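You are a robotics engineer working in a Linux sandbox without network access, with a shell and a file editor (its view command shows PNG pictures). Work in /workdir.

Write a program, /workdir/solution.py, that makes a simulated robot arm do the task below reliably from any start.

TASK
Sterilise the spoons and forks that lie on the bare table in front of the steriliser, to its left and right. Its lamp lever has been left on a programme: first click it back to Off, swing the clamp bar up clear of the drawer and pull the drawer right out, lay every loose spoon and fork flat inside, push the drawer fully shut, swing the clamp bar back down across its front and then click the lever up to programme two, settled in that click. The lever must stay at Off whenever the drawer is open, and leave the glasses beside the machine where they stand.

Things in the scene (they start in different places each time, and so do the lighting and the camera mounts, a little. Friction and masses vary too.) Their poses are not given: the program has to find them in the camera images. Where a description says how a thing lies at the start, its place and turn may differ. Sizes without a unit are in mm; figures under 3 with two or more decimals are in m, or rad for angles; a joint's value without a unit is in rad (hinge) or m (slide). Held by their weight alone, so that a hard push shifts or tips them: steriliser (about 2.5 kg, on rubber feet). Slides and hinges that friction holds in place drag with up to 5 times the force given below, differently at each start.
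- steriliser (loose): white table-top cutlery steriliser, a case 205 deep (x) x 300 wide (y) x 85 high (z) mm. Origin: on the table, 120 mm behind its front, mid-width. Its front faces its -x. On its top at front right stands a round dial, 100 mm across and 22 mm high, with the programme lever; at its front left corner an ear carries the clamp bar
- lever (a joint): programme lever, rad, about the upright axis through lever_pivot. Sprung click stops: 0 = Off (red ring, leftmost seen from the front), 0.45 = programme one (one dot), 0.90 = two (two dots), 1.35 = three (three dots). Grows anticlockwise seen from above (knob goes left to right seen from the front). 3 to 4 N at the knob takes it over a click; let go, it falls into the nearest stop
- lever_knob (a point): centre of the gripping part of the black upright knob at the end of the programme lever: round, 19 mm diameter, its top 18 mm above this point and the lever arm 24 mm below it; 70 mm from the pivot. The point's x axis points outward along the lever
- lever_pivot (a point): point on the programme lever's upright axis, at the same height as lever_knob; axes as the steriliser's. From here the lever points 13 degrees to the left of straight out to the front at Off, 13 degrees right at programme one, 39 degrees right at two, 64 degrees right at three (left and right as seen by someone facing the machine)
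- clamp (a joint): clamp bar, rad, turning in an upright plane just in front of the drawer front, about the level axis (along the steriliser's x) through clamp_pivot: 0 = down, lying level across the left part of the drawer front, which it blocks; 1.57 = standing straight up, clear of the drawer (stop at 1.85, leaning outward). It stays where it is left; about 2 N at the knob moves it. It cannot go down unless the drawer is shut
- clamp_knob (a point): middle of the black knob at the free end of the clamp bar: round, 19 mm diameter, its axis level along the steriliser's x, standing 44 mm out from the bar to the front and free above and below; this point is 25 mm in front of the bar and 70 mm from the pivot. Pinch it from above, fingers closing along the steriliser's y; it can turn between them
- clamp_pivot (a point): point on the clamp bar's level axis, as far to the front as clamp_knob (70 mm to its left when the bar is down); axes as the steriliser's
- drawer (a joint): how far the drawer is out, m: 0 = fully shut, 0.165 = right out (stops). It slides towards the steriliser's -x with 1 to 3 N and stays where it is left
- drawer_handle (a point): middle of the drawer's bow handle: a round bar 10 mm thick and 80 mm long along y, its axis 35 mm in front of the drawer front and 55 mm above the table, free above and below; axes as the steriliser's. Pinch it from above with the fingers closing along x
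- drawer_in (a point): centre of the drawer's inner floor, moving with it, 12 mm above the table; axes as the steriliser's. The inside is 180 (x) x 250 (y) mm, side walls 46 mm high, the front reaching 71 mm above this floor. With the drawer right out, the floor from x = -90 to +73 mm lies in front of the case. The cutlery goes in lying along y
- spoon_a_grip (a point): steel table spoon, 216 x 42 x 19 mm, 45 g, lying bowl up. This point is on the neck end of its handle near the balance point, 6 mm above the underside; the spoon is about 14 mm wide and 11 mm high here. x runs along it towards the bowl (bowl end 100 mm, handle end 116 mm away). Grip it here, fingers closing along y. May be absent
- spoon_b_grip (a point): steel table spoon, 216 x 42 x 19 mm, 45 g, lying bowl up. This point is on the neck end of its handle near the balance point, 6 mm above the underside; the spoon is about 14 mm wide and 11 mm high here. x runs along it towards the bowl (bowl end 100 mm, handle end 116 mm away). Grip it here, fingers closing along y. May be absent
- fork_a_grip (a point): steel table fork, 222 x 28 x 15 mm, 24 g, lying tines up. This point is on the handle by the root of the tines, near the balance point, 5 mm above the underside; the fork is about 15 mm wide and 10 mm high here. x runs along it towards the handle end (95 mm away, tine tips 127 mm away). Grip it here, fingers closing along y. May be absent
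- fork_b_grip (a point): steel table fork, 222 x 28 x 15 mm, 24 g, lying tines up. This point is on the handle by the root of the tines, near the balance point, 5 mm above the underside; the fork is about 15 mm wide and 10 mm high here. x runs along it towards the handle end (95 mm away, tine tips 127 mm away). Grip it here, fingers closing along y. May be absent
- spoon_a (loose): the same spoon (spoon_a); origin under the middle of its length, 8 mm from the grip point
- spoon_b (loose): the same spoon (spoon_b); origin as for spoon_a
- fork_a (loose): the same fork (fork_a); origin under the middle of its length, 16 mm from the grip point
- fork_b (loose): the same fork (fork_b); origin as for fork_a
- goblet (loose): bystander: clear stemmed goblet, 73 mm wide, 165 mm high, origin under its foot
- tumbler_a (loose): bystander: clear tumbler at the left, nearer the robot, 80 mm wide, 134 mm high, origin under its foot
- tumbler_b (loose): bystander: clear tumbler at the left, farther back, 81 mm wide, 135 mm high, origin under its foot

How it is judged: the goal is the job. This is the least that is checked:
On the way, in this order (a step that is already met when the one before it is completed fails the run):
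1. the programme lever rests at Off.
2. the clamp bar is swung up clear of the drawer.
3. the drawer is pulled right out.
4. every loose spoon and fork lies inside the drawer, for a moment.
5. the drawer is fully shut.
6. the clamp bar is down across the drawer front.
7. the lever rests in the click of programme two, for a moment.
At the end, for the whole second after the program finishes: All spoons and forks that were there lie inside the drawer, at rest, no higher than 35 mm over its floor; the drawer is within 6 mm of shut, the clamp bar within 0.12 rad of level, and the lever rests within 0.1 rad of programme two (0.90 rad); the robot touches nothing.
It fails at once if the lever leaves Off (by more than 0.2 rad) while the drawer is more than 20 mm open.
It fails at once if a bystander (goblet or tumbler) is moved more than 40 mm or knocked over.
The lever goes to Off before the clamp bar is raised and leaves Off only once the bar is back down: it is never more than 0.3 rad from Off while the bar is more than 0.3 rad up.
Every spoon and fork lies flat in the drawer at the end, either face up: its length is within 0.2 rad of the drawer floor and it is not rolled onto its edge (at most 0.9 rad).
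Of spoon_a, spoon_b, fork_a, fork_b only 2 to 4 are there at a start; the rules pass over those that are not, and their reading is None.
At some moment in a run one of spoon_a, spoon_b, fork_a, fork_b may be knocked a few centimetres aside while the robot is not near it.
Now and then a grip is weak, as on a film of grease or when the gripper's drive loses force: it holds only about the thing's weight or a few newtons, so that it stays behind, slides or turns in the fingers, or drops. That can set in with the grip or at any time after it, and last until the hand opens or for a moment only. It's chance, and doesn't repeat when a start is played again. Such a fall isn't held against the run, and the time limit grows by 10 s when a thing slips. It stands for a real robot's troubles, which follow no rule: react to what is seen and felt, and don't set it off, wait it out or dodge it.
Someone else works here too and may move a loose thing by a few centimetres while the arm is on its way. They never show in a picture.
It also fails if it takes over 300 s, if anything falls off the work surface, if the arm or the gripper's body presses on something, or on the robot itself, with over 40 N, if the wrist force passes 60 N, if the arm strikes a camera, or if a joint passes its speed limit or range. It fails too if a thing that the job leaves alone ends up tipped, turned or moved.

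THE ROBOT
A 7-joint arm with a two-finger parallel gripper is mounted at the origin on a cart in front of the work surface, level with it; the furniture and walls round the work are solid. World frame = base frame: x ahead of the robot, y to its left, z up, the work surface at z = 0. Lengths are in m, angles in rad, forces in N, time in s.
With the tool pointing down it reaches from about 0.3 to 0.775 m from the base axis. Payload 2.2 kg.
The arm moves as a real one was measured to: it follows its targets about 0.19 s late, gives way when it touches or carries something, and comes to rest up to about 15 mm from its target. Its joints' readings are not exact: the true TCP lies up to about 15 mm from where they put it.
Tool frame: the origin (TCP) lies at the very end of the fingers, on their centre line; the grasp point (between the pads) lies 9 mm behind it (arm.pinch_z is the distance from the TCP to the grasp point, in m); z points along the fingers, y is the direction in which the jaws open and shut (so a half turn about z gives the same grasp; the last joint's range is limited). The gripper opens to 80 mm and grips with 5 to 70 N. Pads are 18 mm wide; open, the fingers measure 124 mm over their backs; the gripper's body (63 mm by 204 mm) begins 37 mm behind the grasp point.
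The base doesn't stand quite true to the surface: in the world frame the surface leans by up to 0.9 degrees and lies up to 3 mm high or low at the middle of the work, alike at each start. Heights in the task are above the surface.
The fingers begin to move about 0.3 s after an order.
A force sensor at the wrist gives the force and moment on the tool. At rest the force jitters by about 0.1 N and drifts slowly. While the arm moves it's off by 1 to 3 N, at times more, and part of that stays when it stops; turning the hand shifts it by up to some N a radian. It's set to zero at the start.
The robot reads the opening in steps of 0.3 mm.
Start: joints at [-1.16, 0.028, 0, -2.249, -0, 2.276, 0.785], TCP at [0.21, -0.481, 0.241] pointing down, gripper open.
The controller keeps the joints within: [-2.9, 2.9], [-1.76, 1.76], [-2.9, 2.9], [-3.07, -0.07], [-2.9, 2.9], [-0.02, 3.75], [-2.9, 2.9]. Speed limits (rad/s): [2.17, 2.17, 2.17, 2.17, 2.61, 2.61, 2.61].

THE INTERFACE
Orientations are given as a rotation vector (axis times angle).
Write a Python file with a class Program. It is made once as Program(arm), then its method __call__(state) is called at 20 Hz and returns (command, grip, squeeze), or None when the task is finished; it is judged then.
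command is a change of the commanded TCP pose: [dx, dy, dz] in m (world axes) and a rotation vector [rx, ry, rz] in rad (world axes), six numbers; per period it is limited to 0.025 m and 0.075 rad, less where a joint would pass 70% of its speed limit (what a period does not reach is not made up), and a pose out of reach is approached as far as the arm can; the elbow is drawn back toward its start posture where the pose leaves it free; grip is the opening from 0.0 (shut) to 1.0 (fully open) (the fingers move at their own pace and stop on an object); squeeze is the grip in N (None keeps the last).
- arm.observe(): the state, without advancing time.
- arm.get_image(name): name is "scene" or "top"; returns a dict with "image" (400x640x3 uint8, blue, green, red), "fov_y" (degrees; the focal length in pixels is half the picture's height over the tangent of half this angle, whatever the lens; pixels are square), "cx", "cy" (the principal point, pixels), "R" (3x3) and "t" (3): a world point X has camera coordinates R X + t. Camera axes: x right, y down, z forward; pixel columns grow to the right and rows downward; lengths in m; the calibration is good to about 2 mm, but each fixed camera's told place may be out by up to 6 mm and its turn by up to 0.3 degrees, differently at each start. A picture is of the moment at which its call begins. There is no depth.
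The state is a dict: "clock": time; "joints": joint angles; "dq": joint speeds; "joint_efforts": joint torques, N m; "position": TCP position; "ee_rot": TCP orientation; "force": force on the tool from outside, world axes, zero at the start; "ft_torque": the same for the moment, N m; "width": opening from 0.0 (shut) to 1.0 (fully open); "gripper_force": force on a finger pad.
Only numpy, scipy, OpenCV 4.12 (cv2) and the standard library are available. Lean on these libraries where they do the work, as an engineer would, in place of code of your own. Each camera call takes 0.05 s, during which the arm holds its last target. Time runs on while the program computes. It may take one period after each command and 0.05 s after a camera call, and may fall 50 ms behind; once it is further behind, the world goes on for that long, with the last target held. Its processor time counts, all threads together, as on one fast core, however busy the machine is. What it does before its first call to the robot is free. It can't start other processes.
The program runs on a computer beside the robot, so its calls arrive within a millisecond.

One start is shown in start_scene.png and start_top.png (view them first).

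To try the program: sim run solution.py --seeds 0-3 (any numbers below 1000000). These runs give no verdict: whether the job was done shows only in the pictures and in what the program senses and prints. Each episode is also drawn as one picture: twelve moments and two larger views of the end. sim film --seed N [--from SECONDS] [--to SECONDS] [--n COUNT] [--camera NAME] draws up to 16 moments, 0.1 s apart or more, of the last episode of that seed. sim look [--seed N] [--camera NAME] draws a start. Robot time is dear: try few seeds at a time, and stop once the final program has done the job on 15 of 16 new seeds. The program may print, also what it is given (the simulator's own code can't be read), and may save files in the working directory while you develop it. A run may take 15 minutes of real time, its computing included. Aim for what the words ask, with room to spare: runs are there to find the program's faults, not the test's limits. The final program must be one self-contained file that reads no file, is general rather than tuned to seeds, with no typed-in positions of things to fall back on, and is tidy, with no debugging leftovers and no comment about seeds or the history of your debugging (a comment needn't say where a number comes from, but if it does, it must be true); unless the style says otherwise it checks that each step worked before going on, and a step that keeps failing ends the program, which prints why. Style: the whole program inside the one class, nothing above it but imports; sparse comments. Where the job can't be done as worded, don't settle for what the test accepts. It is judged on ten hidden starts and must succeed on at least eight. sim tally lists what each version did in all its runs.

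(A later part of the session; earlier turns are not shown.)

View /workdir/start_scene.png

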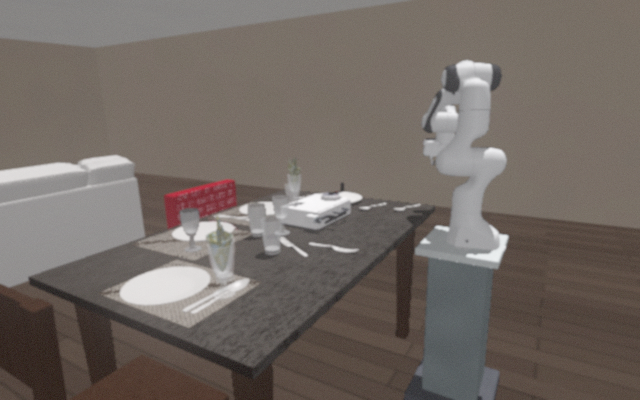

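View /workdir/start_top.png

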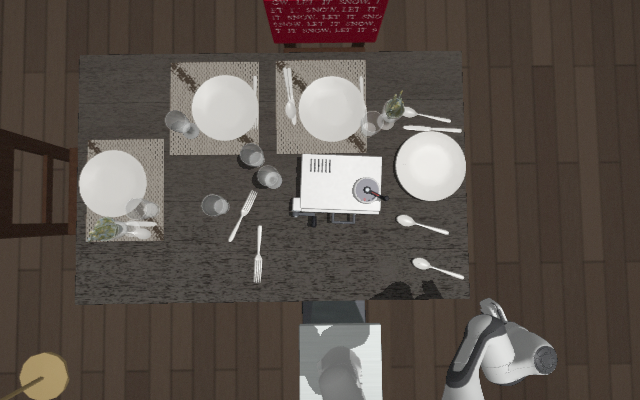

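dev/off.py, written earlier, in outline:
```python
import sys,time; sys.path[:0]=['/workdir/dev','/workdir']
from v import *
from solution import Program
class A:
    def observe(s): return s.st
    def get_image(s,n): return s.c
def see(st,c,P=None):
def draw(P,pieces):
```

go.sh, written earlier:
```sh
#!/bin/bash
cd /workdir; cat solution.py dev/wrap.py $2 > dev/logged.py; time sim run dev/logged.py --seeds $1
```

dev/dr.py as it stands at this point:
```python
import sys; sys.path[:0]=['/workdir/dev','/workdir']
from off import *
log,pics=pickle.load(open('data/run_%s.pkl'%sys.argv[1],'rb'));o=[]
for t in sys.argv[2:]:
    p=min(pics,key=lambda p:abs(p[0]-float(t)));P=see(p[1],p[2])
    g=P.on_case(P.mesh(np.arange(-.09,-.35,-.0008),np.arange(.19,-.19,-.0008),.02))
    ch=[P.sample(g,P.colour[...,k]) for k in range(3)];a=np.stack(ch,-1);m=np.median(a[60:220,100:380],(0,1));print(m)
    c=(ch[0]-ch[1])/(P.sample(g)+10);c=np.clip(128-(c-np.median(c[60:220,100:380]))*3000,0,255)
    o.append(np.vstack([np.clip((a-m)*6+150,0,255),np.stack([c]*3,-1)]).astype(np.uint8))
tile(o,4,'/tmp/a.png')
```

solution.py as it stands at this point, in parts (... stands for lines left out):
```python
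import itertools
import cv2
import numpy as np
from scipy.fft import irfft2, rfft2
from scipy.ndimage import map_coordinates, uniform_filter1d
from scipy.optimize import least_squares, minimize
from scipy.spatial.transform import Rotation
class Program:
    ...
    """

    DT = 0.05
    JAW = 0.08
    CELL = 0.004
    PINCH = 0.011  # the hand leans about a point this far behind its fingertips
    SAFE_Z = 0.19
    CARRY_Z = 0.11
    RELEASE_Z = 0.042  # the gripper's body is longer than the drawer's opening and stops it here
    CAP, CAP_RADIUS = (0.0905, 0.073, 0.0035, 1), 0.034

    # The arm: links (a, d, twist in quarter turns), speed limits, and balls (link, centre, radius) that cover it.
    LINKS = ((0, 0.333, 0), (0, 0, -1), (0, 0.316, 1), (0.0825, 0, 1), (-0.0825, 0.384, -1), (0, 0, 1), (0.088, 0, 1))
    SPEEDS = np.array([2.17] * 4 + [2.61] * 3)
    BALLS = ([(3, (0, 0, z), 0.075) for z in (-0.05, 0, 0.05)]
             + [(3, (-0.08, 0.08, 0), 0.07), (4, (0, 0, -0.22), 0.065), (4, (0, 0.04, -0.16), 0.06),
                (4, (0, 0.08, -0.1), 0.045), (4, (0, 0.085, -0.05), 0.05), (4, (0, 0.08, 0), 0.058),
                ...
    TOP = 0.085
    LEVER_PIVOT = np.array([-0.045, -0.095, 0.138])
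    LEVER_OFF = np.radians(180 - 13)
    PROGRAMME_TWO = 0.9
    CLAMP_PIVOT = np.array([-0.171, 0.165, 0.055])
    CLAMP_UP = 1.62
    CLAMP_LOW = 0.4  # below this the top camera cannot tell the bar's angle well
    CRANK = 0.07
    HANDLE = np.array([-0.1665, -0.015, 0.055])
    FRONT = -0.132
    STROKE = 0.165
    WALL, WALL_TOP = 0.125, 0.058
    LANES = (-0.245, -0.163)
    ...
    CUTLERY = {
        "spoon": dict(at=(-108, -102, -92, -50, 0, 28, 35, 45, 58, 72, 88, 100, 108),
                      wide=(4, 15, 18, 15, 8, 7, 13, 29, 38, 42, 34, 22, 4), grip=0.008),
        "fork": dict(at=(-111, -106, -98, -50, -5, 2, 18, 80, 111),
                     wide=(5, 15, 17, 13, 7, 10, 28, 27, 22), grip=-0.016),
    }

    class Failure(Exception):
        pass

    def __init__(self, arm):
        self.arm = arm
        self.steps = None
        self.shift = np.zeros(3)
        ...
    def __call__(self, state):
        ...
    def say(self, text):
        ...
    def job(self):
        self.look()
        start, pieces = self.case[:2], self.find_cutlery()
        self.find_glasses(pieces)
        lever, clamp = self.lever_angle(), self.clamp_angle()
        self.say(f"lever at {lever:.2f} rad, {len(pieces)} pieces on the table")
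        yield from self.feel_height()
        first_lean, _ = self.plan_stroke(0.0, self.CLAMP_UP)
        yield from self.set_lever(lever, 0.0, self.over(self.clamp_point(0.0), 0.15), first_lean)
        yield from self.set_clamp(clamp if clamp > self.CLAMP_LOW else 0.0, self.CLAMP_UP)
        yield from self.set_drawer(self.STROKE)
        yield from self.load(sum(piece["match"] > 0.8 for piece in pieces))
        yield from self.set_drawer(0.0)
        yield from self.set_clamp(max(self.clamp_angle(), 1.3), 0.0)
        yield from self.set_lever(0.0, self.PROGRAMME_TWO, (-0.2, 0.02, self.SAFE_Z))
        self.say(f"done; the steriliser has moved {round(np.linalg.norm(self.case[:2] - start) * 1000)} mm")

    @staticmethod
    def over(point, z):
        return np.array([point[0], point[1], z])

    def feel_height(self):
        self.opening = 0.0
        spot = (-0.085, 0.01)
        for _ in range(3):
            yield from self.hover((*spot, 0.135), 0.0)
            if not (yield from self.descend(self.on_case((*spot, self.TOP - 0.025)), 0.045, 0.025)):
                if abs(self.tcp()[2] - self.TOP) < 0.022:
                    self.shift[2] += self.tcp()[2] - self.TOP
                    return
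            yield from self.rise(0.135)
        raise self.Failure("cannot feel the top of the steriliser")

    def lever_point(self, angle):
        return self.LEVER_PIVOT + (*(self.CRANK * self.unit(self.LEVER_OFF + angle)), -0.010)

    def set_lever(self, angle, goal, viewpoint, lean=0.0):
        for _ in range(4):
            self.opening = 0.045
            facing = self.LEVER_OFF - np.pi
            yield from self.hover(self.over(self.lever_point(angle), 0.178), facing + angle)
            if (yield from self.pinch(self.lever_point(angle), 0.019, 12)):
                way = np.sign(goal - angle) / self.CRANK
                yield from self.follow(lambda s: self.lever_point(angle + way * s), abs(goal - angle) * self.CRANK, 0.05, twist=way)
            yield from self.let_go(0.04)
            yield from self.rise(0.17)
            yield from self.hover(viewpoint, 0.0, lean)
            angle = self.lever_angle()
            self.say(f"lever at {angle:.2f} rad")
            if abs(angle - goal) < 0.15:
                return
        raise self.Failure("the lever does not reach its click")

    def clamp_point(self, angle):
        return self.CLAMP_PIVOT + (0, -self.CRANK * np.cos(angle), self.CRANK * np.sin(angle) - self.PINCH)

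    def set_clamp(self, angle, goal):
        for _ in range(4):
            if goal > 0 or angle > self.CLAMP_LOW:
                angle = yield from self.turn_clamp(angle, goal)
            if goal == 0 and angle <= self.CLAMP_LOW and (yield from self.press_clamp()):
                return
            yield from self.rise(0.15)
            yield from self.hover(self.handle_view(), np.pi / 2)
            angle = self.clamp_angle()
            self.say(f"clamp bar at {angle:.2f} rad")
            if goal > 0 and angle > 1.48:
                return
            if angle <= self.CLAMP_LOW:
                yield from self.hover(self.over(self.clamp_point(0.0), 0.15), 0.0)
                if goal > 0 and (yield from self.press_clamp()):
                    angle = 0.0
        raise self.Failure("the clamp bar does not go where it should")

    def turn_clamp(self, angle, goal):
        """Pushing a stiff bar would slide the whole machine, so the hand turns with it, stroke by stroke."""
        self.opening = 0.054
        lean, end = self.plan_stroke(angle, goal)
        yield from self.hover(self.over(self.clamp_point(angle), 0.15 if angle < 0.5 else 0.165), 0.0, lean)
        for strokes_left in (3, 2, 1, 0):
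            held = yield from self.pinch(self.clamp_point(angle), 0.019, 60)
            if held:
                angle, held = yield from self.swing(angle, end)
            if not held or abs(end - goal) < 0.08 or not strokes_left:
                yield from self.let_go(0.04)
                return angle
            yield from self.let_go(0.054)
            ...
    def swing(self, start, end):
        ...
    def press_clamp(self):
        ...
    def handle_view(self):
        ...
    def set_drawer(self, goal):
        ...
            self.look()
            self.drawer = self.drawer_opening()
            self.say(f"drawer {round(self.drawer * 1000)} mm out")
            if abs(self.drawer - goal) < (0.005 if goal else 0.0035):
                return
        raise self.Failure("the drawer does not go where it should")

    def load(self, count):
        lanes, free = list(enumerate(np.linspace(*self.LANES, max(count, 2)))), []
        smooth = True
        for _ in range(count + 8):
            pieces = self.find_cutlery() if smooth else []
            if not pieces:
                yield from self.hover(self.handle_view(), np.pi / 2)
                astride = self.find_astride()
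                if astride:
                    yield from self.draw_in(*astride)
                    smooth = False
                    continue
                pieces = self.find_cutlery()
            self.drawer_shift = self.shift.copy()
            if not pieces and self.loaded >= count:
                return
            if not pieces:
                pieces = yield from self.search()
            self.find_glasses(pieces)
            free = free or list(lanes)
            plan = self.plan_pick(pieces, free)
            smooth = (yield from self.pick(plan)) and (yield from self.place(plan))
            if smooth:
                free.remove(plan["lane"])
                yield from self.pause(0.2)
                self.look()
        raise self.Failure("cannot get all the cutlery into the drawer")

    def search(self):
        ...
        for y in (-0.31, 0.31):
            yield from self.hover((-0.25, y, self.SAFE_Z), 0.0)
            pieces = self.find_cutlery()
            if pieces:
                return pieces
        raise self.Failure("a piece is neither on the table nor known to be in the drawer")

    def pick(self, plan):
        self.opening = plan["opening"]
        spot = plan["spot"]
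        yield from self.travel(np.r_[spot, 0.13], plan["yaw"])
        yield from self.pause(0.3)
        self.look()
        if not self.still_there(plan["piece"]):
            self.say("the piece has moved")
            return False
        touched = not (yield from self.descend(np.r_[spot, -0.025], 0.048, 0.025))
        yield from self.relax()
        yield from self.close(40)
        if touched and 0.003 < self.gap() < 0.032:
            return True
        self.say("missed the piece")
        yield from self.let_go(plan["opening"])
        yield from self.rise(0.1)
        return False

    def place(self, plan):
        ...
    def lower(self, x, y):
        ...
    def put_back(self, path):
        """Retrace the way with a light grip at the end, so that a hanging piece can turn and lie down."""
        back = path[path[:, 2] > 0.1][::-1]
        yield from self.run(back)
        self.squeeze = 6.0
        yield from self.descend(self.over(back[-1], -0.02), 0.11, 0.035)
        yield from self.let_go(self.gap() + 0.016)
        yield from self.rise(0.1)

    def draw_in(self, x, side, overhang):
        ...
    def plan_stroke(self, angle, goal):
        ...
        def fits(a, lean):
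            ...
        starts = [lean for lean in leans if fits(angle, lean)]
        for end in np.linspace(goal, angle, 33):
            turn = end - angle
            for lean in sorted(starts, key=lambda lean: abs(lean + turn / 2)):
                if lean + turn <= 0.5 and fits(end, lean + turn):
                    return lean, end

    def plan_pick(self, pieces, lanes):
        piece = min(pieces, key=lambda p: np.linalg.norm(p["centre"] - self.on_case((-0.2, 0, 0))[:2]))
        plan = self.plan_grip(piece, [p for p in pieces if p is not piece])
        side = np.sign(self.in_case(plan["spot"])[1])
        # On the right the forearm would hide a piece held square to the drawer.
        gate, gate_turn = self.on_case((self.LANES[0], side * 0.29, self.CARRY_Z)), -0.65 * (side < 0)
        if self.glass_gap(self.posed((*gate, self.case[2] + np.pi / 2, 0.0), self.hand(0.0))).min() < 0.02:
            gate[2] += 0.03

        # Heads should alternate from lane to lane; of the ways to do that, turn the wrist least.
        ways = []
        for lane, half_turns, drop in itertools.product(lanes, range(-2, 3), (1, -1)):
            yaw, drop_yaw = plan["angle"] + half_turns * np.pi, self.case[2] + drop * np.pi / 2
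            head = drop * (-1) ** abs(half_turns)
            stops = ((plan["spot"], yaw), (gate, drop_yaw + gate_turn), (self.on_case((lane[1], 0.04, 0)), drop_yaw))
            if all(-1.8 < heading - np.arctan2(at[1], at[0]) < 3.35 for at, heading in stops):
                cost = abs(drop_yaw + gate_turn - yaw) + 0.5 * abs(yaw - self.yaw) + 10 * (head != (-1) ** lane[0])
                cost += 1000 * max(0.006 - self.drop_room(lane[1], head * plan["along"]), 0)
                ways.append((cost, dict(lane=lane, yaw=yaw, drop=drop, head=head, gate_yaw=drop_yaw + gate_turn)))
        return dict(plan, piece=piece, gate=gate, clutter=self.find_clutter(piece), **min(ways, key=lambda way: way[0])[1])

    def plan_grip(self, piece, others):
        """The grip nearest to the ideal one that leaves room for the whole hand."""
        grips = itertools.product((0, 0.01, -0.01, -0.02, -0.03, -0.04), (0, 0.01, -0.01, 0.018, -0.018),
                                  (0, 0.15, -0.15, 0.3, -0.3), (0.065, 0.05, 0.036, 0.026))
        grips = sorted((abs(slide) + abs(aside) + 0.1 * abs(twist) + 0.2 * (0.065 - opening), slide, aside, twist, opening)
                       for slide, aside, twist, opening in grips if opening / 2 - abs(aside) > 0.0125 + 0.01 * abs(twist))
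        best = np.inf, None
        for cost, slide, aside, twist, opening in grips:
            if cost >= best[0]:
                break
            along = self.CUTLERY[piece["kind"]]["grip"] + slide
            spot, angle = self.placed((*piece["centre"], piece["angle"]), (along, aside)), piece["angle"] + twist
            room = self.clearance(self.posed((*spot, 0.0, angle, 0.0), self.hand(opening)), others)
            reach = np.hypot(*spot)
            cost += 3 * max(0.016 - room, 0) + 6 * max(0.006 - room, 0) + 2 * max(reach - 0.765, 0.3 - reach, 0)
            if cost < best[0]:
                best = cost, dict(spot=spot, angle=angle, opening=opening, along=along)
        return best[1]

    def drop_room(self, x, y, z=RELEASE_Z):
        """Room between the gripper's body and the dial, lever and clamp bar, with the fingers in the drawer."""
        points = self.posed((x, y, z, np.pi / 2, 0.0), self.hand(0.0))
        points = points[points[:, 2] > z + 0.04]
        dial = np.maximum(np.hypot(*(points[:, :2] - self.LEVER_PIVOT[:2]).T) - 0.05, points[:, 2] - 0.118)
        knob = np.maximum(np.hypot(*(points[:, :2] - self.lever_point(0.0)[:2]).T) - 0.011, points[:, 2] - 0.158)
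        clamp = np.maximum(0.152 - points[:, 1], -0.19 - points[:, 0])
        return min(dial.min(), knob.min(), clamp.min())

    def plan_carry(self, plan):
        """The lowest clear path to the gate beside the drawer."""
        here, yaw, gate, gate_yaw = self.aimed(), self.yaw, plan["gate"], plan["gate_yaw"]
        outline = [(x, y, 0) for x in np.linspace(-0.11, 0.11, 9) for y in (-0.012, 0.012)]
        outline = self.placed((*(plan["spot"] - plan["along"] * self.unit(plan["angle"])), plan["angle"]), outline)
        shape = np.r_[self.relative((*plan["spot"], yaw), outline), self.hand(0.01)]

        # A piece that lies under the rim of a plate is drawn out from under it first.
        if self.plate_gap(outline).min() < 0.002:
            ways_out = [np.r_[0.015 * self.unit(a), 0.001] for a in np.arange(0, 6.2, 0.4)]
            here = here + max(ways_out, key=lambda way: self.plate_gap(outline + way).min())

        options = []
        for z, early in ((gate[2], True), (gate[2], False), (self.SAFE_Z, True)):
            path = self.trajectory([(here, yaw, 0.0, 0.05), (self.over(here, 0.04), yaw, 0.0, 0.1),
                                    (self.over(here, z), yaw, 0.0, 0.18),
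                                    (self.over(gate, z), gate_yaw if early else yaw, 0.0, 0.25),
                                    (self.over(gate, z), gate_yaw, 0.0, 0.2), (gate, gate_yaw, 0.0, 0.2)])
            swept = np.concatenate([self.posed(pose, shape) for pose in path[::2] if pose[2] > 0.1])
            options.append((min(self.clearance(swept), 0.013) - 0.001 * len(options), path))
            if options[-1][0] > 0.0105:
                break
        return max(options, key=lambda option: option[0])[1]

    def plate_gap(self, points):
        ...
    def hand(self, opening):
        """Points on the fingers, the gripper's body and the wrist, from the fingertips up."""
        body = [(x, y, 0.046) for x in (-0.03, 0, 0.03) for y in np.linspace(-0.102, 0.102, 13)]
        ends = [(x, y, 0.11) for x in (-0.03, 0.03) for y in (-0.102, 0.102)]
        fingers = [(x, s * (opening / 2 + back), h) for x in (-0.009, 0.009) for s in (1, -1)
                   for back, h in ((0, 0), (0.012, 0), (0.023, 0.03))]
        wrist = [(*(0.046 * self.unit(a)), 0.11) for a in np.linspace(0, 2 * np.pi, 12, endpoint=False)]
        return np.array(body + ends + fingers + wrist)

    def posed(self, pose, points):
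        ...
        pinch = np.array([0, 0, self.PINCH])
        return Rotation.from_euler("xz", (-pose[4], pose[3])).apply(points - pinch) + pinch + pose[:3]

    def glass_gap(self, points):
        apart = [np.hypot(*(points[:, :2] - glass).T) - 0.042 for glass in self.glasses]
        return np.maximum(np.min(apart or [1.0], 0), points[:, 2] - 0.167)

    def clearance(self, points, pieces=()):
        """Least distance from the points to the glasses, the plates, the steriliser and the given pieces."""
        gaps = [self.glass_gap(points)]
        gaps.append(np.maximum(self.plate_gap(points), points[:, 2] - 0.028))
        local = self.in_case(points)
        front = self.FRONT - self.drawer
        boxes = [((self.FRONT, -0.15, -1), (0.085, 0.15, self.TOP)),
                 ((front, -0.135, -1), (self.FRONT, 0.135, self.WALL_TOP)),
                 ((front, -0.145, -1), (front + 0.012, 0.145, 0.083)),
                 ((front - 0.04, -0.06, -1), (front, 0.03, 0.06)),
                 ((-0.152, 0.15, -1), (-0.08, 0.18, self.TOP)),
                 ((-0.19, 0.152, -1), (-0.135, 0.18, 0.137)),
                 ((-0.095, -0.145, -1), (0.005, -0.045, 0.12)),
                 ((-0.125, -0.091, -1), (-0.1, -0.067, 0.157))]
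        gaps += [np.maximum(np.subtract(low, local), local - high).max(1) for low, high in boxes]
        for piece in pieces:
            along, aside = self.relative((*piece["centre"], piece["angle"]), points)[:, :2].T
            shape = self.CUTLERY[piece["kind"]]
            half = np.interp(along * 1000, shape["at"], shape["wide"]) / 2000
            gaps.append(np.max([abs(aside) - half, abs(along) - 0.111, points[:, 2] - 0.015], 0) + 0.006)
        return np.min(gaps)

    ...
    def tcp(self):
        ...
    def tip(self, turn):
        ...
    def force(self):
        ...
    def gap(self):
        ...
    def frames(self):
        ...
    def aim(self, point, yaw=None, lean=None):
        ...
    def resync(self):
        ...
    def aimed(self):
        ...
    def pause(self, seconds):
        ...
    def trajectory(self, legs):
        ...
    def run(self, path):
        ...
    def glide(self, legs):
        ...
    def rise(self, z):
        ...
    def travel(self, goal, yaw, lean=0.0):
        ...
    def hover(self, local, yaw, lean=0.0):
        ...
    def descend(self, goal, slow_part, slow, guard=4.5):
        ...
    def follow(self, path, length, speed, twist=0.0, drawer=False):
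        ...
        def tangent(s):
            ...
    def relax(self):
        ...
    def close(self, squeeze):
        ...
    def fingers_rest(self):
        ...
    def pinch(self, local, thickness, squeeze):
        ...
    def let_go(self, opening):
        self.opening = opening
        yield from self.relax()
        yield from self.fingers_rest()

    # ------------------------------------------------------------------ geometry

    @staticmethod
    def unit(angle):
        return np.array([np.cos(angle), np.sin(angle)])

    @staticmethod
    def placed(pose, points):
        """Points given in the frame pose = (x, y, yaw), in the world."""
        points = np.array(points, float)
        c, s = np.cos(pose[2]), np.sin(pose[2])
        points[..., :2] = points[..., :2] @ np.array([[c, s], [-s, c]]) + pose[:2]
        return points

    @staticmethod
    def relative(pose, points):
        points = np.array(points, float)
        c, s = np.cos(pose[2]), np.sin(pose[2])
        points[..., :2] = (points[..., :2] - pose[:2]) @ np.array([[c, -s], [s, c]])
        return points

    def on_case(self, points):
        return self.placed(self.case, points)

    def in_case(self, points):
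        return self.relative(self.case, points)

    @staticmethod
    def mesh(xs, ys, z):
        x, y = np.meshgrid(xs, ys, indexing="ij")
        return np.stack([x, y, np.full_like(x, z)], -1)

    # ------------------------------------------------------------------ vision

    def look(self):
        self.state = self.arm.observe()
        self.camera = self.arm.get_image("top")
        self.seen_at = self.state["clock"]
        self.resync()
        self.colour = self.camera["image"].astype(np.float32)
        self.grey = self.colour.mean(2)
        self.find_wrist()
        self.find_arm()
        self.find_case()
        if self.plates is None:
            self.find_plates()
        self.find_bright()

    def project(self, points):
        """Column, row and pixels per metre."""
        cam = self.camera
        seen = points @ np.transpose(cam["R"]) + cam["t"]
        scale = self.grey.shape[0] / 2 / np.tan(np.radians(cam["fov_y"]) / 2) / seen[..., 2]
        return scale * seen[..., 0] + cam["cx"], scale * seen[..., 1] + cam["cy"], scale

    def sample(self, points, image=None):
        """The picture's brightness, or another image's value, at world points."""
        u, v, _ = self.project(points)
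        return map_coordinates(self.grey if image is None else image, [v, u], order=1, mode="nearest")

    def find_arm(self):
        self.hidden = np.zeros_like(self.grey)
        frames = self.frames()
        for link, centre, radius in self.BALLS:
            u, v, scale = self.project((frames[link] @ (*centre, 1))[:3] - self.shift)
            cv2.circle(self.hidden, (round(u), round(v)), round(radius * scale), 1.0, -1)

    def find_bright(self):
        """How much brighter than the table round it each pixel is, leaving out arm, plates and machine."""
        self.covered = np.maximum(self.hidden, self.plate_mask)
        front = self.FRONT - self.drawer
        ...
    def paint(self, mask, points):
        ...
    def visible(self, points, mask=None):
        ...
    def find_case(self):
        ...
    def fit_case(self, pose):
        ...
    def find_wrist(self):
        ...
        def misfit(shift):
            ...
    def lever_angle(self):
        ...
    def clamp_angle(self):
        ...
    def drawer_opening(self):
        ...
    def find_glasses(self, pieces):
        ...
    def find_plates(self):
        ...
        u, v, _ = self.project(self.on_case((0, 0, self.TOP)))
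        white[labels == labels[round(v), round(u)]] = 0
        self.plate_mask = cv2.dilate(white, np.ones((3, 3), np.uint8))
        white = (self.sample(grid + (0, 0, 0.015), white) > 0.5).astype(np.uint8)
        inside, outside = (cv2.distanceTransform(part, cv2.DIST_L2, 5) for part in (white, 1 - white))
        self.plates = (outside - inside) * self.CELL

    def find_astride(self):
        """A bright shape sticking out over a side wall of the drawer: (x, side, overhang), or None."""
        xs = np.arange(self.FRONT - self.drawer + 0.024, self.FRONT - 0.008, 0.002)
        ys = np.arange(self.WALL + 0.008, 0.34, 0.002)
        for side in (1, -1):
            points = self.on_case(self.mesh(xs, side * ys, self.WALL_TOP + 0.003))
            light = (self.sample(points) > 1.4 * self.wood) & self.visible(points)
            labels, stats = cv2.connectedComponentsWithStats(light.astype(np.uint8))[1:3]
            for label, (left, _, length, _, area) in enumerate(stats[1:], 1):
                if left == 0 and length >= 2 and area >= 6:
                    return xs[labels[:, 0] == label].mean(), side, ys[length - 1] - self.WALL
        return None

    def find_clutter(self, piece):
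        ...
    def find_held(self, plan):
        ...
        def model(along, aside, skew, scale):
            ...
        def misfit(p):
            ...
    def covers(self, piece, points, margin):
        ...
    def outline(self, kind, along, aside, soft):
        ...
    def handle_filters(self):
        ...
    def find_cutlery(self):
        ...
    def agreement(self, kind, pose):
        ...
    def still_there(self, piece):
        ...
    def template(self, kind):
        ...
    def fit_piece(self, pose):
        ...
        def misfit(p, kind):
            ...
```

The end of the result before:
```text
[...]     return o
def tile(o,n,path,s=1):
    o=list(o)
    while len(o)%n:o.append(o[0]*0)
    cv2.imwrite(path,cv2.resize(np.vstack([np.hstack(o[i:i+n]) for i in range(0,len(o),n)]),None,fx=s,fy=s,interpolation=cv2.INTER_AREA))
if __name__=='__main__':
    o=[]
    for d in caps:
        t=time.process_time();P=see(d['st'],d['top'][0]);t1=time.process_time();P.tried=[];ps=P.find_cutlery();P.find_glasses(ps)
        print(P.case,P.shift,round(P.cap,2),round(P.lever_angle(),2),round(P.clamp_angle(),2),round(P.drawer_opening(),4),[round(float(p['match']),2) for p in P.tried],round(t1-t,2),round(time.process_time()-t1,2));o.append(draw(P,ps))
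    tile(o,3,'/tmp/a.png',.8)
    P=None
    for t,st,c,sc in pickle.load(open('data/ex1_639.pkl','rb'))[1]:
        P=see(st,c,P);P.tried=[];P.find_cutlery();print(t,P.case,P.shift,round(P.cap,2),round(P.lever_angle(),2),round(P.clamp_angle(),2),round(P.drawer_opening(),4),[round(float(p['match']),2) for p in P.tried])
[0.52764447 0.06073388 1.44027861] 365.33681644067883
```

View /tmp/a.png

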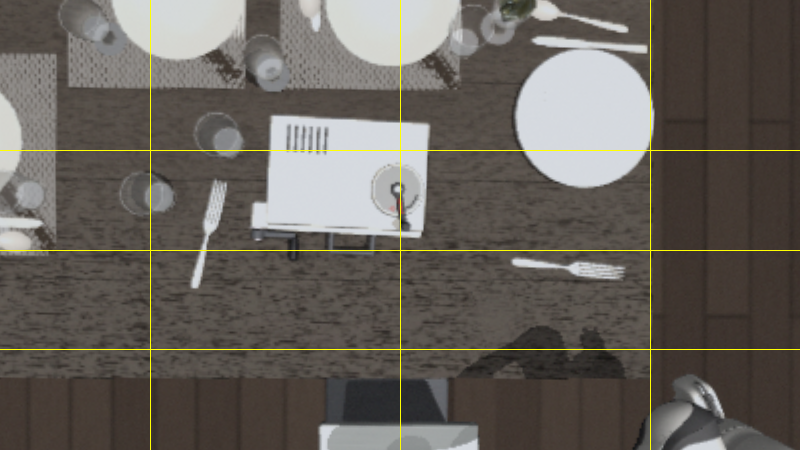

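```bash
cd /workdir && python3 - <<'E'
s=open('solution.py').read()
def rep(old,new):
    global s
    assert s.count(old)==1,(s.count(old),old)
    s=s.replace(old,new)

rep('''    CARRY_Z = 0.11
''','''    CARRY_Z = 0.11
    SKIM_Z = 0.027
    WORK_AREA = (0.28, -0.45), (0.72, 0.55)
''')
rep('''        yield from self.set_drawer(self.STROKE)
        yield from self.load(sum(piece["match"] > 0.8 for piece in pieces))
''','''        count = sum(piece["match"] > 0.8 for piece in pieces)
        yield from self.make_room(count)
        yield from self.set_drawer(self.STROKE)
        yield from self.load(count)
''')
a=s.index('    def load(self, count):'); b=s.index('    def pick(self, plan):')
s=s[:a]+'''    def survey(self, count):
        """The pieces on the table, stepping aside if the arm hides some of them."""
        pieces = self.find_cutlery()
        for y in (-0.31, 0.31):
            if len(pieces) < count:
                yield from self.hover((-0.25, y, self.SAFE_Z), 0.0)
                seen = self.find_cutlery()
                pieces = seen + [old for old in pieces if not any(self.covers(new, old["centre"], 0.015) for new in seen)]
        self.find_glasses(pieces)
        return pieces

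    def make_room(self, count):
        """Move pieces that lie in the drawer's way, or where the hand does not fit, to open table."""
        for _ in range(count + 4):
            pieces = yield from self.survey(count)
            awkward = [piece for piece in pieces if self.in_the_way(piece) or self.cramped(piece, 0.009)]
            if not awkward:
                return
            plans = [self.plan_grip(piece, self.besides(piece, pieces), self.drawer, anywhere=True) for piece in awkward]
            plan = max(plans, key=lambda plan: plan["room"])
            if plan["room"] < 0.006 and self.drawer > 0.02:
                yield from self.set_drawer(0.0)
                continue
            self.say(f"moving a {plan['piece']['kind']} to open table")
            plan = self.plan_move(plan, self.besides(plan["piece"], pieces))
            if (yield from self.pick(plan)):
                out = self.aimed() + self.way_out(plan["piece"])
                yield from self.glide([(out, self.yaw, 0.0, 0.05), (self.over(out, self.SKIM_Z), self.yaw, 0.0, 0.08),
                                       (np.r_[plan["goal"], self.SKIM_Z], plan["goal_yaw"], 0.0, 0.1)])
                yield from self.pause(0.3)
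                yield from self.set_down()
            yield from self.hover(self.handle_view(), np.pi / 2)
        raise self.Failure("cannot get a piece out of its tight spot")

    def load(self, count):
        lanes, free = list(enumerate(np.linspace(*self.LANES, max(count, 2)))), []
        smooth = True
        for _ in range(count + 8):
            pieces = self.find_cutlery() if smooth else []
            if not pieces:
                yield from self.hover(self.handle_view(), np.pi / 2)
                astride = self.find_astride(self.find_cutlery())
                if astride:
                    yield from self.draw_in(*astride)
                    smooth = False
                    continue
            self.drawer_shift = self.shift.copy()
            pieces = yield from self.survey(min(count - self.loaded, 1))
            if not pieces and self.loaded >= count:
                return
            if not pieces:
                raise self.Failure("a piece is neither on the table nor known to be in the drawer")
            free = free or list(lanes)
            plan = self.plan_pick(pieces, free)
            if plan is None:
                yield from self.make_room(len(pieces))
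                if self.drawer < 0.02:
                    yield from self.set_drawer(self.STROKE)
                smooth = False
                continue
            smooth = (yield from self.pick(plan)) and (yield from self.place(plan))
            if smooth:
                free.remove(plan["lane"])
                yield from self.pause(0.2)
                self.look()
        raise self.Failure("cannot get all the cutlery into the drawer")

'''+s[b:]
rep('''        if touched and 0.003 < self.gap() < 0.032:''','''        if touched and 0.003 < self.gap() < plan["width"] + 0.017:''')
rep('''        back = path[path[:, 2] > 0.1][::-1]
        yield from self.run(back)
        self.squeeze = 6.0
        yield from self.descend(self.over(back[-1], -0.02), 0.11, 0.035)
''','''        yield from self.run(path[path[:, 2] > 0.1][::-1])
        self.squeeze = 6.0
        yield from self.set_down()

    def set_down(self):
        yield from self.descend(self.over(self.aimed(), -0.02), 0.11, 0.035)
''')
rep('''    def plan_pick(self, pieces, lanes):
        piece = min(pieces, key=lambda p: np.linalg.norm(p["centre"] - self.on_case((-0.2, 0, 0))[:2]))
        plan = self.plan_grip(piece, [p for p in pieces if p is not piece])
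''','''    @staticmethod
    def besides(piece, pieces):
        return [other for other in pieces if other is not piece]

    @staticmethod
    def wrist_allows(point, yaw):
        return -1.8 < yaw - np.arctan2(point[1], point[0]) < 3.35

    def spine(self, piece):
        """Points along both sides of a piece."""
        return self.placed((*piece["centre"], piece["angle"]), self.SPINE)

    def in_the_way(self, piece):
        x, y, _ = self.in_case(self.spine(piece)).T
        return np.any((x > self.FRONT - self.STROKE - 0.01) & (x < self.FRONT - self.drawer) & (abs(y) < 0.155))

    def cramped(self, piece, margin):
        """Whether, with the drawer out, it cannot be gripped near its balance point and lifted straight up."""
        beneath = self.clearance(self.spine(piece) + self.way_out(piece)) < margin - 0.012
        return beneath or self.plan_grip(piece, [], self.STROKE)["room"] < margin

    def way_out(self, piece):
        """A piece that lies under an edge, such as the rim of a plate, is drawn out before it is lifted."""
        spine = self.spine(piece)
        if self.clearance(spine) > 0.002:
            return np.zeros(3)
        ways = [np.r_[0.015 * self.unit(a), 0.001] for a in np.arange(0, 6.2, 0.4)]
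        return max(ways, key=lambda way: self.clearance(spine + way))

    def plan_move(self, plan, others):
        """The nearest open place that the gripped piece can be skimmed to."""
        piece, (low, high) = plan["piece"], self.WORK_AREA
        start = np.r_[plan["spot"] + self.way_out(piece)[:2], plan["angle"]]
        held = self.relative((*plan["spot"], plan["angle"]), self.spine(piece))
        shape = np.r_[held, self.hand(plan["width"])]
        regrip = self.hand(0.065) + (self.CUTLERY[piece["kind"]]["grip"] - plan["along"], 0, 0)
        goals = itertools.product(np.arange(low[0], high[0], 0.025), np.arange(low[1], high[1], 0.025),
                                  start[2] + np.array([0, 0.4, -0.4, 0.8, -0.8]))
        goals = sorted((np.linalg.norm((goal - start) * (1, 1, 0.12)), goal) for goal in goals)
        best = np.inf, None
        for cost, goal in goals:
            if cost >= best[0]:
                break
            spine = self.placed(goal, held)
            if np.any(spine[:, :2] < low) or np.any(spine[:, :2] > high) or not 0.34 < np.hypot(*goal[:2]) < 0.72:
                continue
            cost += 20 * max(0.028 - self.clearance(self.placed(goal, np.r_[shape, regrip]), others, self.STROKE), 0)
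            if cost < best[0]:
                swept = np.concatenate([self.placed(pose, shape) for pose in np.linspace(start, goal, 16)[1:]])
                cost += 30 * max(0.008 - self.clearance(swept + (0, 0, self.SKIM_Z)), 0)
                best = min(best, (cost, goal), key=lambda option: option[0])
        goal, turn = np.array(best[1][:2]), best[1][2] - start[2]
        yaws = [yaw for yaw in start[2] + np.pi * np.arange(-2, 3) if self.wrist_allows(start, yaw) and self.wrist_allows(goal, yaw + turn)]
        yaw = min(yaws, key=lambda yaw: abs(yaw - self.yaw))
        return dict(plan, yaw=yaw, goal=goal, goal_yaw=yaw + turn)

    def plan_pick(self, pieces, lanes):
        """How to take the piece nearest the drawer to a lane, or None if all the pieces lie cramped."""
        easy = [piece for piece in pieces if not self.cramped(piece, 0.004)]
        if not easy:
            return None
        piece = min(easy, key=lambda p: np.linalg.norm(p["centre"] - self.on_case((-0.2, 0, 0))[:2]))
        plan = self.plan_grip(piece, self.besides(piece, pieces), self.drawer)
''')
rep('''            if all(-1.8 < heading - np.arctan2(at[1], at[0]) < 3.35 for at, heading in stops):''','''            if all(self.wrist_allows(*stop) for stop in stops):''')
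rep('''dict(plan, piece=piece, gate=gate,''','''dict(plan, gate=gate,''')
a=s.index('    def plan_grip('); b=s.index('    def drop_room(')
s=s[:a]+'''    def plan_grip(self, piece, others, drawer, anywhere=False):
        """The grip nearest to the ideal one that leaves room for the whole hand."""
        shape = self.CUTLERY[piece["kind"]]
        slides = np.arange(-0.09, 0.091, 0.015) - shape["grip"] if anywhere else (0, 0.01, -0.01, -0.02, -0.03, -0.04)
        grips = itertools.product(slides, (0, 0.01, -0.01, 0.018, -0.018), (0, 0.15, -0.15, 0.3, -0.3), (0.065, 0.05, 0.036, 0.026))
        grips = sorted(((0.3 if anywhere else 1) * abs(slide) + abs(aside) + 0.1 * abs(twist) + 0.2 * (0.065 - opening),
                        shape["grip"] + slide, aside, twist, opening) for slide, aside, twist, opening in grips)
        best = np.inf, None
        for cost, along, aside, twist, opening in grips:
            if cost >= best[0]:
                break
            width = max(*np.interp(along * 1000 + np.array([-9, 9]), shape["at"], shape["wide"]) / 1000, 0.015)
            if (opening - width) / 2 - abs(aside) < 0.005 + 0.01 * abs(twist):
                continue
            spot, angle = self.placed((*piece["centre"], piece["angle"]), (along, aside)), piece["angle"] + twist
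            room = self.clearance(self.placed((*spot, angle), self.hand(opening)), others, drawer)
            reach = np.hypot(*spot)
            cost += 3 * max(0.016 - room, 0) + 6 * max(0.006 - room, 0) + 2 * max(reach - 0.765, 0.3 - reach, 0)
            if cost < best[0]:
                best = cost, dict(piece=piece, spot=spot, angle=angle, opening=opening, along=along, width=width, room=room)
        return best[1]

'''+s[b:]
a=s.index('        here, yaw, gate, gate_yaw = self.aimed()'); b=s.index('        options = []')
s=s[:a]+'''        here, yaw, gate, gate_yaw = self.aimed() + self.way_out(plan["piece"]), self.yaw, plan["gate"], plan["gate_yaw"]
        held = self.placed((*(plan["spot"] - plan["along"] * self.unit(plan["angle"])), plan["angle"]), self.SPINE)
        shape = np.r_[self.relative((*plan["spot"], yaw), held), self.hand(0.01)]
'''+s[b:]
rep('''    class Failure''','''    SPINE = [(x, y, 0) for x in np.linspace(-0.11, 0.11, 12) for y in (-0.012, 0.012)]

    class Failure''')
rep('''    }

    SPINE''','''    }
    SPINE''')
rep('''    def clearance(self, points, pieces=()):''','''    def clearance(self, points, pieces=(), drawer=None):''')
rep('''        local = self.in_case(points)
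        front = self.FRONT - self.drawer
''','''        local = self.in_case(points)
        front = self.FRONT - (self.drawer if drawer is None else drawer)
''')
rep('''    def find_astride(self):
        """A bright shape sticking out over a side wall of the drawer: (x, side, overhang), or None."""''','''    def find_astride(self, pieces):
        """A bright shape, none of the pieces on the table, sticking out over a side wall: (x, side, overhang), or None."""''')
rep('''            light = (self.sample(points) > 1.4 * self.wood) & self.visible(points)
''','''            light = (self.sample(points) > 1.4 * self.wood) & self.visible(points)
            for piece in pieces:
                light &= ~self.covers(piece, points, 0.035)
''')
open('solution.py','w').write(s)
E
cat > dev/room.py <<'E'
import sys,time; sys.path[:0]=['/workdir/dev','/workdir']
from off import *
log,pics=pickle.load(open('/workdir/data/run_664_102.pkl','rb'))
st,cam=pics[0][1],pics[0][2]
o=[]
for i in range(5,29):
    c=dict(cam,image=cv2.imread('/workdir/pics/look_%d.png'%i))
    P=see(st,c); ps=P.find_cutlery(); P.find_glasses(ps); im=draw(P,ps); f=lambda p:(int((.65-p[1])/.0015),int((.95-p[0])/.0015))
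    t=time.process_time(); aw=[p for p in ps if P.in_the_way(p) or P.cramped(p,.009)]
    msg='%d n=%d rooms %s t=%.2f'%(195+i,len(ps),[round(P.plan_grip(p,[],.165)['room']*1000) for p in ps],time.process_time()-t)
    P.yaw=1.57
    for p in aw:
        t=time.process_time()
        pl=P.plan_move(P.plan_grip(p,P.besides(p,ps),0.0,True),P.besides(p,ps))
        msg+=' | way %d along %.3f room %.3f op %.3f dist %.3f turn %.1f t=%.2f'%(P.in_the_way(p),pl['along'],pl['room'],pl['opening'],np.linalg.norm(pl['goal']-pl['spot']),pl['goal_yaw']-pl['yaw'],time.process_time()-t)
        sp=P.placed((*pl['goal'],pl['goal_yaw']),P.relative((*pl['spot'],pl['yaw']),P.spine(p)))
        for q in sp: cv2.circle(im,f(q),2,(0,255,0),-1)
        cv2.arrowedLine(im,f(pl['spot']),f(pl['goal']),(0,255,255),2)
    print(msg)
    if aw: cv2.putText(im,str(195+i),(5,30),0,1,(0,255,255),2); o.append(im)
tile(o,4,'/tmp/a.png',.6)
E
python3 dev/room.py
```

View /tmp/a.png

```text
200 n=2 rooms [73, 89] t=0.01
201 n=2 rooms [61, 31] t=0.01
202 n=2 rooms [43, 41] t=0.01
203 n=4 rooms [17, 134, 47, 94] t=0.09
204 n=4 rooms [32, -7, 119, 18] t=0.32 | way 1 along -0.045 room 0.020 op 0.065 dist 0.246 turn -0.8 t=1.70
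205 n=2 rooms [56, 97] t=0.02
206 n=3 rooms [141, 50, -12] t=0.29 | way 1 along -0.030 room 0.016 op 0.065 dist 0.217 turn 0.4 t=1.08
207 n=2 rooms [15, 79] t=0.03
208 n=4 rooms [42, 32, 82, 122] t=0.03 | way 1 along -0.015 room 0.037 op 0.065 dist 0.030 turn 0.0 t=0.11
209 n=4 rooms [124, 134, 109, 24] t=0.03
210 n=2 rooms [84, 70] t=0.02
211 n=2 rooms [16, 122] t=0.02 | way 1 along 0.015 room 0.018 op 0.065 dist 0.101 turn -0.4 t=0.39
212 n=3 rooms [6, 65, 73] t=0.26 | way 0 along 0.030 room 0.018 op 0.065 dist 0.072 turn 0.0 t=0.08
213 n=4 rooms [14, 59, 88, 14] t=0.27
214 n=4 rooms [127, 24, 54, 13] t=0.06
215 n=3 rooms [11, 63, 46] t=0.25 | way 1 along -0.015 room 0.040 op 0.065 dist 0.148 turn -0.8 t=1.19
216 n=4 rooms [69, 115, 177, 87] t=0.02
217 n=2 rooms [21, 80] t=0.03
218 n=2 rooms [20, 116] t=0.30
219 n=2 rooms [107, 108] t=0.01
220 n=3 rooms [36, 152, 29] t=0.01
221 n=3 rooms [111, -12, 124] t=0.76 | way 0 along -0.045 room 0.021 op 0.050 dist 0.137 turn -0.8 t=0.68
222 n=4 rooms [3, 42, 13, 18] t=0.79 | way 0 along -0.015 room 0.039 op 0.065 dist 0.039 turn -0.4 t=0.13
223 n=3 rooms [82, 96, 18] t=0.02 | way 1 along 0.015 room 0.021 op 0.065 dist 0.054 turn 0.4 t=0.15
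```

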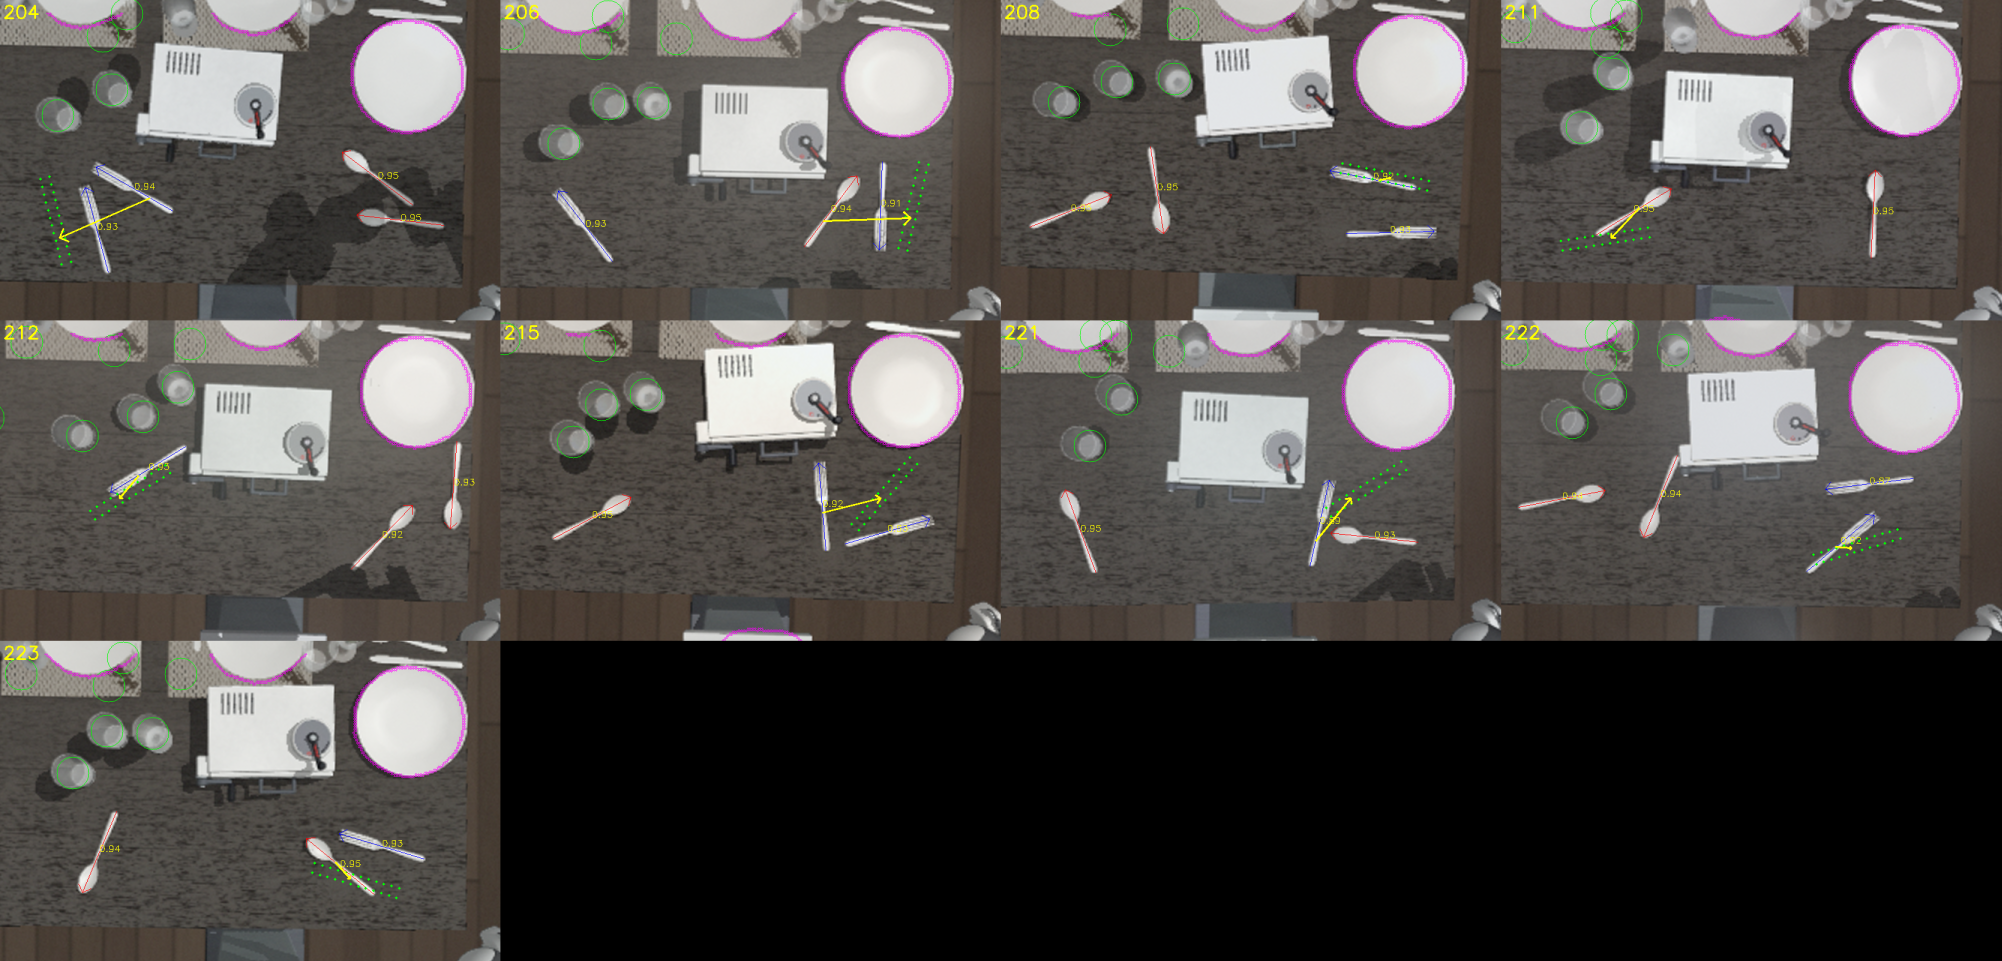

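```bash
cd /workdir && python3 - <<'E'
s=open('solution.py').read()
def rep(old,new):
    global s
    assert s.count(old)==1,(s.count(old),old)
    s=s.replace(old,new)
rep('''            pieces = self.find_cutlery() if smooth else []
            if not pieces:
''','''            if not (smooth and self.find_cutlery()):
''')
rep('''        yaws = [yaw for yaw in start[2] + np.pi * np.arange(-2, 3) if self.wrist_allows(start, yaw) and self.wrist_allows(goal, yaw + turn)]
        yaw = min(yaws, key=lambda yaw: abs(yaw - self.yaw))
''','''        yaws = [yaw for yaw in start[2] + np.pi * np.arange(-2, 3) if self.wrist_allows(start, yaw)]
        yaw = min(yaws, key=lambda yaw: (not self.wrist_allows(goal, yaw + turn), abs(yaw - self.yaw)))
''')
rep('''        body = [(x, y, 0.046) for x in (-0.03, 0, 0.03) for y in np.linspace(-0.102, 0.102, 13)]
        ends = [(x, y, 0.11) for x in (-0.03, 0.03) for y in (-0.102, 0.102)]
''','''        body = [(x, y, 0.046) for x in (-0.03, 0, 0.03) for y in np.linspace(-0.102, 0.102, 21)]
        ends = [(x, y, z) for x in np.linspace(-0.03, 0.03, 5) for y in (-0.102, 0.102) for z in (0.046, 0.11)]
''')
open('solution.py','w').write(s)
E
python3 dev/room.py | cut -c1-150; dev/go.sh 102,204,206,221
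```

```text
200 n=2 rooms [73, 92] t=0.01
201 n=2 rooms [61, 31] t=0.01
202 n=2 rooms [43, 41] t=0.02
203 n=4 rooms [15, 134, 47, 94] t=0.16
204 n=4 rooms [32, -7, 119, 18] t=0.30 | way 1 along -0.045 room 0.018 op 0.065 dist 0.246 turn -0.8 t=2.03
205 n=2 rooms [56, 97] t=0.03
206 n=3 rooms [141, 50, -12] t=0.37 | way 1 along -0.030 room 0.016 op 0.065 dist 0.217 turn 0.4 t=1.07
207 n=2 rooms [14, 79] t=0.05
208 n=4 rooms [41, 32, 82, 122] t=0.01 | way 1 along -0.015 room 0.037 op 0.065 dist 0.030 turn 0.0 t=0.05
209 n=4 rooms [124, 134, 109, 24] t=0.02
210 n=2 rooms [84, 70] t=0.01
211 n=2 rooms [13, 122] t=0.02 | way 1 along 0.015 room 0.018 op 0.065 dist 0.101 turn -0.4 t=0.26
212 n=3 rooms [6, 65, 73] t=0.61 | way 0 along 0.030 room 0.018 op 0.065 dist 0.072 turn 0.0 t=0.22
213 n=4 rooms [14, 58, 88, 14] t=0.52
214 n=4 rooms [127, 24, 54, 13] t=0.07
215 n=3 rooms [11, 63, 46] t=0.28 | way 1 along -0.015 room 0.040 op 0.065 dist 0.148 turn -0.8 t=1.61
216 n=4 rooms [69, 114, 177, 87] t=0.03
217 n=2 rooms [20, 80] t=0.01
218 n=2 rooms [18, 116] t=0.25
219 n=2 rooms [107, 108] t=0.02
220 n=3 rooms [36, 152, 29] t=0.02
221 n=3 rooms [111, -12, 124] t=0.54 | way 0 along -0.045 room 0.021 op 0.050 dist 0.137 turn -0.8 t=0.78
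222 n=4 rooms [7, 42, 19, 18] t=0.75 | way 0 along -0.015 room 0.039 op 0.065 dist 0.039 turn -0.4 t=0.20
223 n=3 rooms [82, 96, 15] t=0.02 | way 1 along 0.015 room 0.021 op 0.065 dist 0.054 turn 0.4 t=0.14
seed 102: ran (84.74 s, 2.79 s of it while the program computed)
  peaks (forces smoothed over 0.04 s; joint_speed as a share of its limit): {'wrist_N': 10.23, 'joint_speed': 0.61}; upsets: ['spoon_b knocked at 13.1 s', 'spoon_a was moved 26 mm at 57.7 s']
  printed:
    [  0.0 s] lever at 0.90 rad, 2 pieces on the table
    [ 14.8 s] lever at 0.04 rad
    [ 30.9 s] clamp bar at 1.56 rad
    [ 30.9 s] moving a spoon to open table
    [ 55.8 s] drawer 165 mm out
    [ 58.8 s] the piece has moved
    [ 74.9 s] spoon let go with the fingertips 43 mm above the table
    [ 83.2 s] giving up: a piece is neither on the table nor known to be in the drawer
    log 654_19 wall 405 looks 18 31
seed 204: ran (158.17 s, 2.52 s of it while the program computed)
  peaks (forces smoothed over 0.04 s; joint_speed as a share of its limit): {'wrist_N': 18.99, 'joint_speed': 0.64}; upsets: ['spoon_a knocked at 25.5 s']
  printed:
    [  0.0 s] lever at 0.49 rad, 4 pieces on the table
    [ 13.5 s] lever at -0.02 rad
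    [ 29.4 s] clamp bar at 1.54 rad
    [ 29.4 s] moving a fork to open table
    [ 52.0 s] drawer 164 mm out
    [ 65.7 s] fork let go with the fingertips 42 mm above the table
    [ 81.6 s] fork let go with the fingertips 43 mm above the table
    [ 99.6 s] spoon let go with the fingertips 43 mm above the table
    [117.3 s] spoon let go with the fingertips 43 mm above the table
    [127.9 s] drawer 1 mm out
    [147.8 s] clamp knob felt 0 mm above level
    [156.8 s] lever at 0.94 rad
    [156.8 s] done; the steriliser has moved 1 mm
    log 728_101 wall 790 looks 25 40
seed 206: ran (228.4 s, 4.85 s of it while the program computed)
  peaks (forces smoothed over 0.04 s; joint_speed as a share of its limit): {'wrist_N': 10.94, 'joint_speed': 0.61}; upsets: ['steriliser was moved 22 mm at 2.7 s', 'fork_a knocked at 69.4 s']
  printed:
    [  0.0 s] lever at 0.90 rad, 3 pieces on the table
    [ 14.9 s] lever at -0.03 rad
    [ 31.0 s] clamp bar at 1.58 rad
    [ 31.0 s] moving a spoon to open table
    [ 53.9 s] drawer 164 mm out
    [ 62.7 s] the piece does not sit in the fingers as it should
    [ 79.1 s] the piece does not sit in the fingers as it should
    [ 95.4 s] the piece does not sit in the fingers as it should
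    [111.6 s] the piece does not sit in the fingers as it should
    [127.7 s] the piece does not sit in the fingers as it should
    [143.5 s] the piece does not sit in the fingers as it should
    [159.1 s] the piece does not sit in the fingers as it should
    [174.4 s] the piece does not sit in the fingers as it should
    [190.0 s] the piece does not sit in the fingers as it should
    [205.8 s] the piece does not sit in the fingers as it should
    [221.6 s] the piece does not sit in the fingers as it should
    [227.1 s] giving up: cannot get all the cutlery into the drawer
    log 651_-27 wall 1231 looks 41 107
seed 221: ran (135.87 s, 1.88 s of it while the program computed)
  peaks (forces smoothed over 0.04 s; joint_speed as a share of its limit): {'wrist_N': 18.07, 'joint_speed': 0.6}; upsets: ['spoon_a was moved 17 mm at 1.3 s']
  printed:
    [  0.0 s] lever at 0.46 rad, 3 pieces on the table
    [ 13.2 s] lever at 0.00 rad
    [ 29.3 s] clamp bar at 1.58 rad
    [ 29.3 s] moving a fork to open table
    [ 50.6 s] drawer 165 mm out
    [ 64.2 s] fork let go with the fingertips 43 mm above the table
    [ 79.0 s] spoon let go with the fingertips 42 mm above the table
    [ 94.9 s] spoon let go with the fingertips 43 mm above the table
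    [105.4 s] drawer 0 mm out
    [125.5 s] clamp knob felt 0 mm above level
    [134.5 s] lever at 0.91 rad
    [134.5 s] done; the steriliser has moved 1 mm
    log 667_30 wall 685 looks 22 38
seed 102 drawn, picture: /workdir/pics/film_46_102.png
seed 204 drawn, picture: /workdir/pics/film_46_204.png
seed 206 drawn, picture: /workdir/pics/film_46_206.png
seed 221 drawn, picture: /workdir/pics/film_46_221.png
4 run

real	21m5.172s
user	0m0.100s
sys	0m0.027s
```

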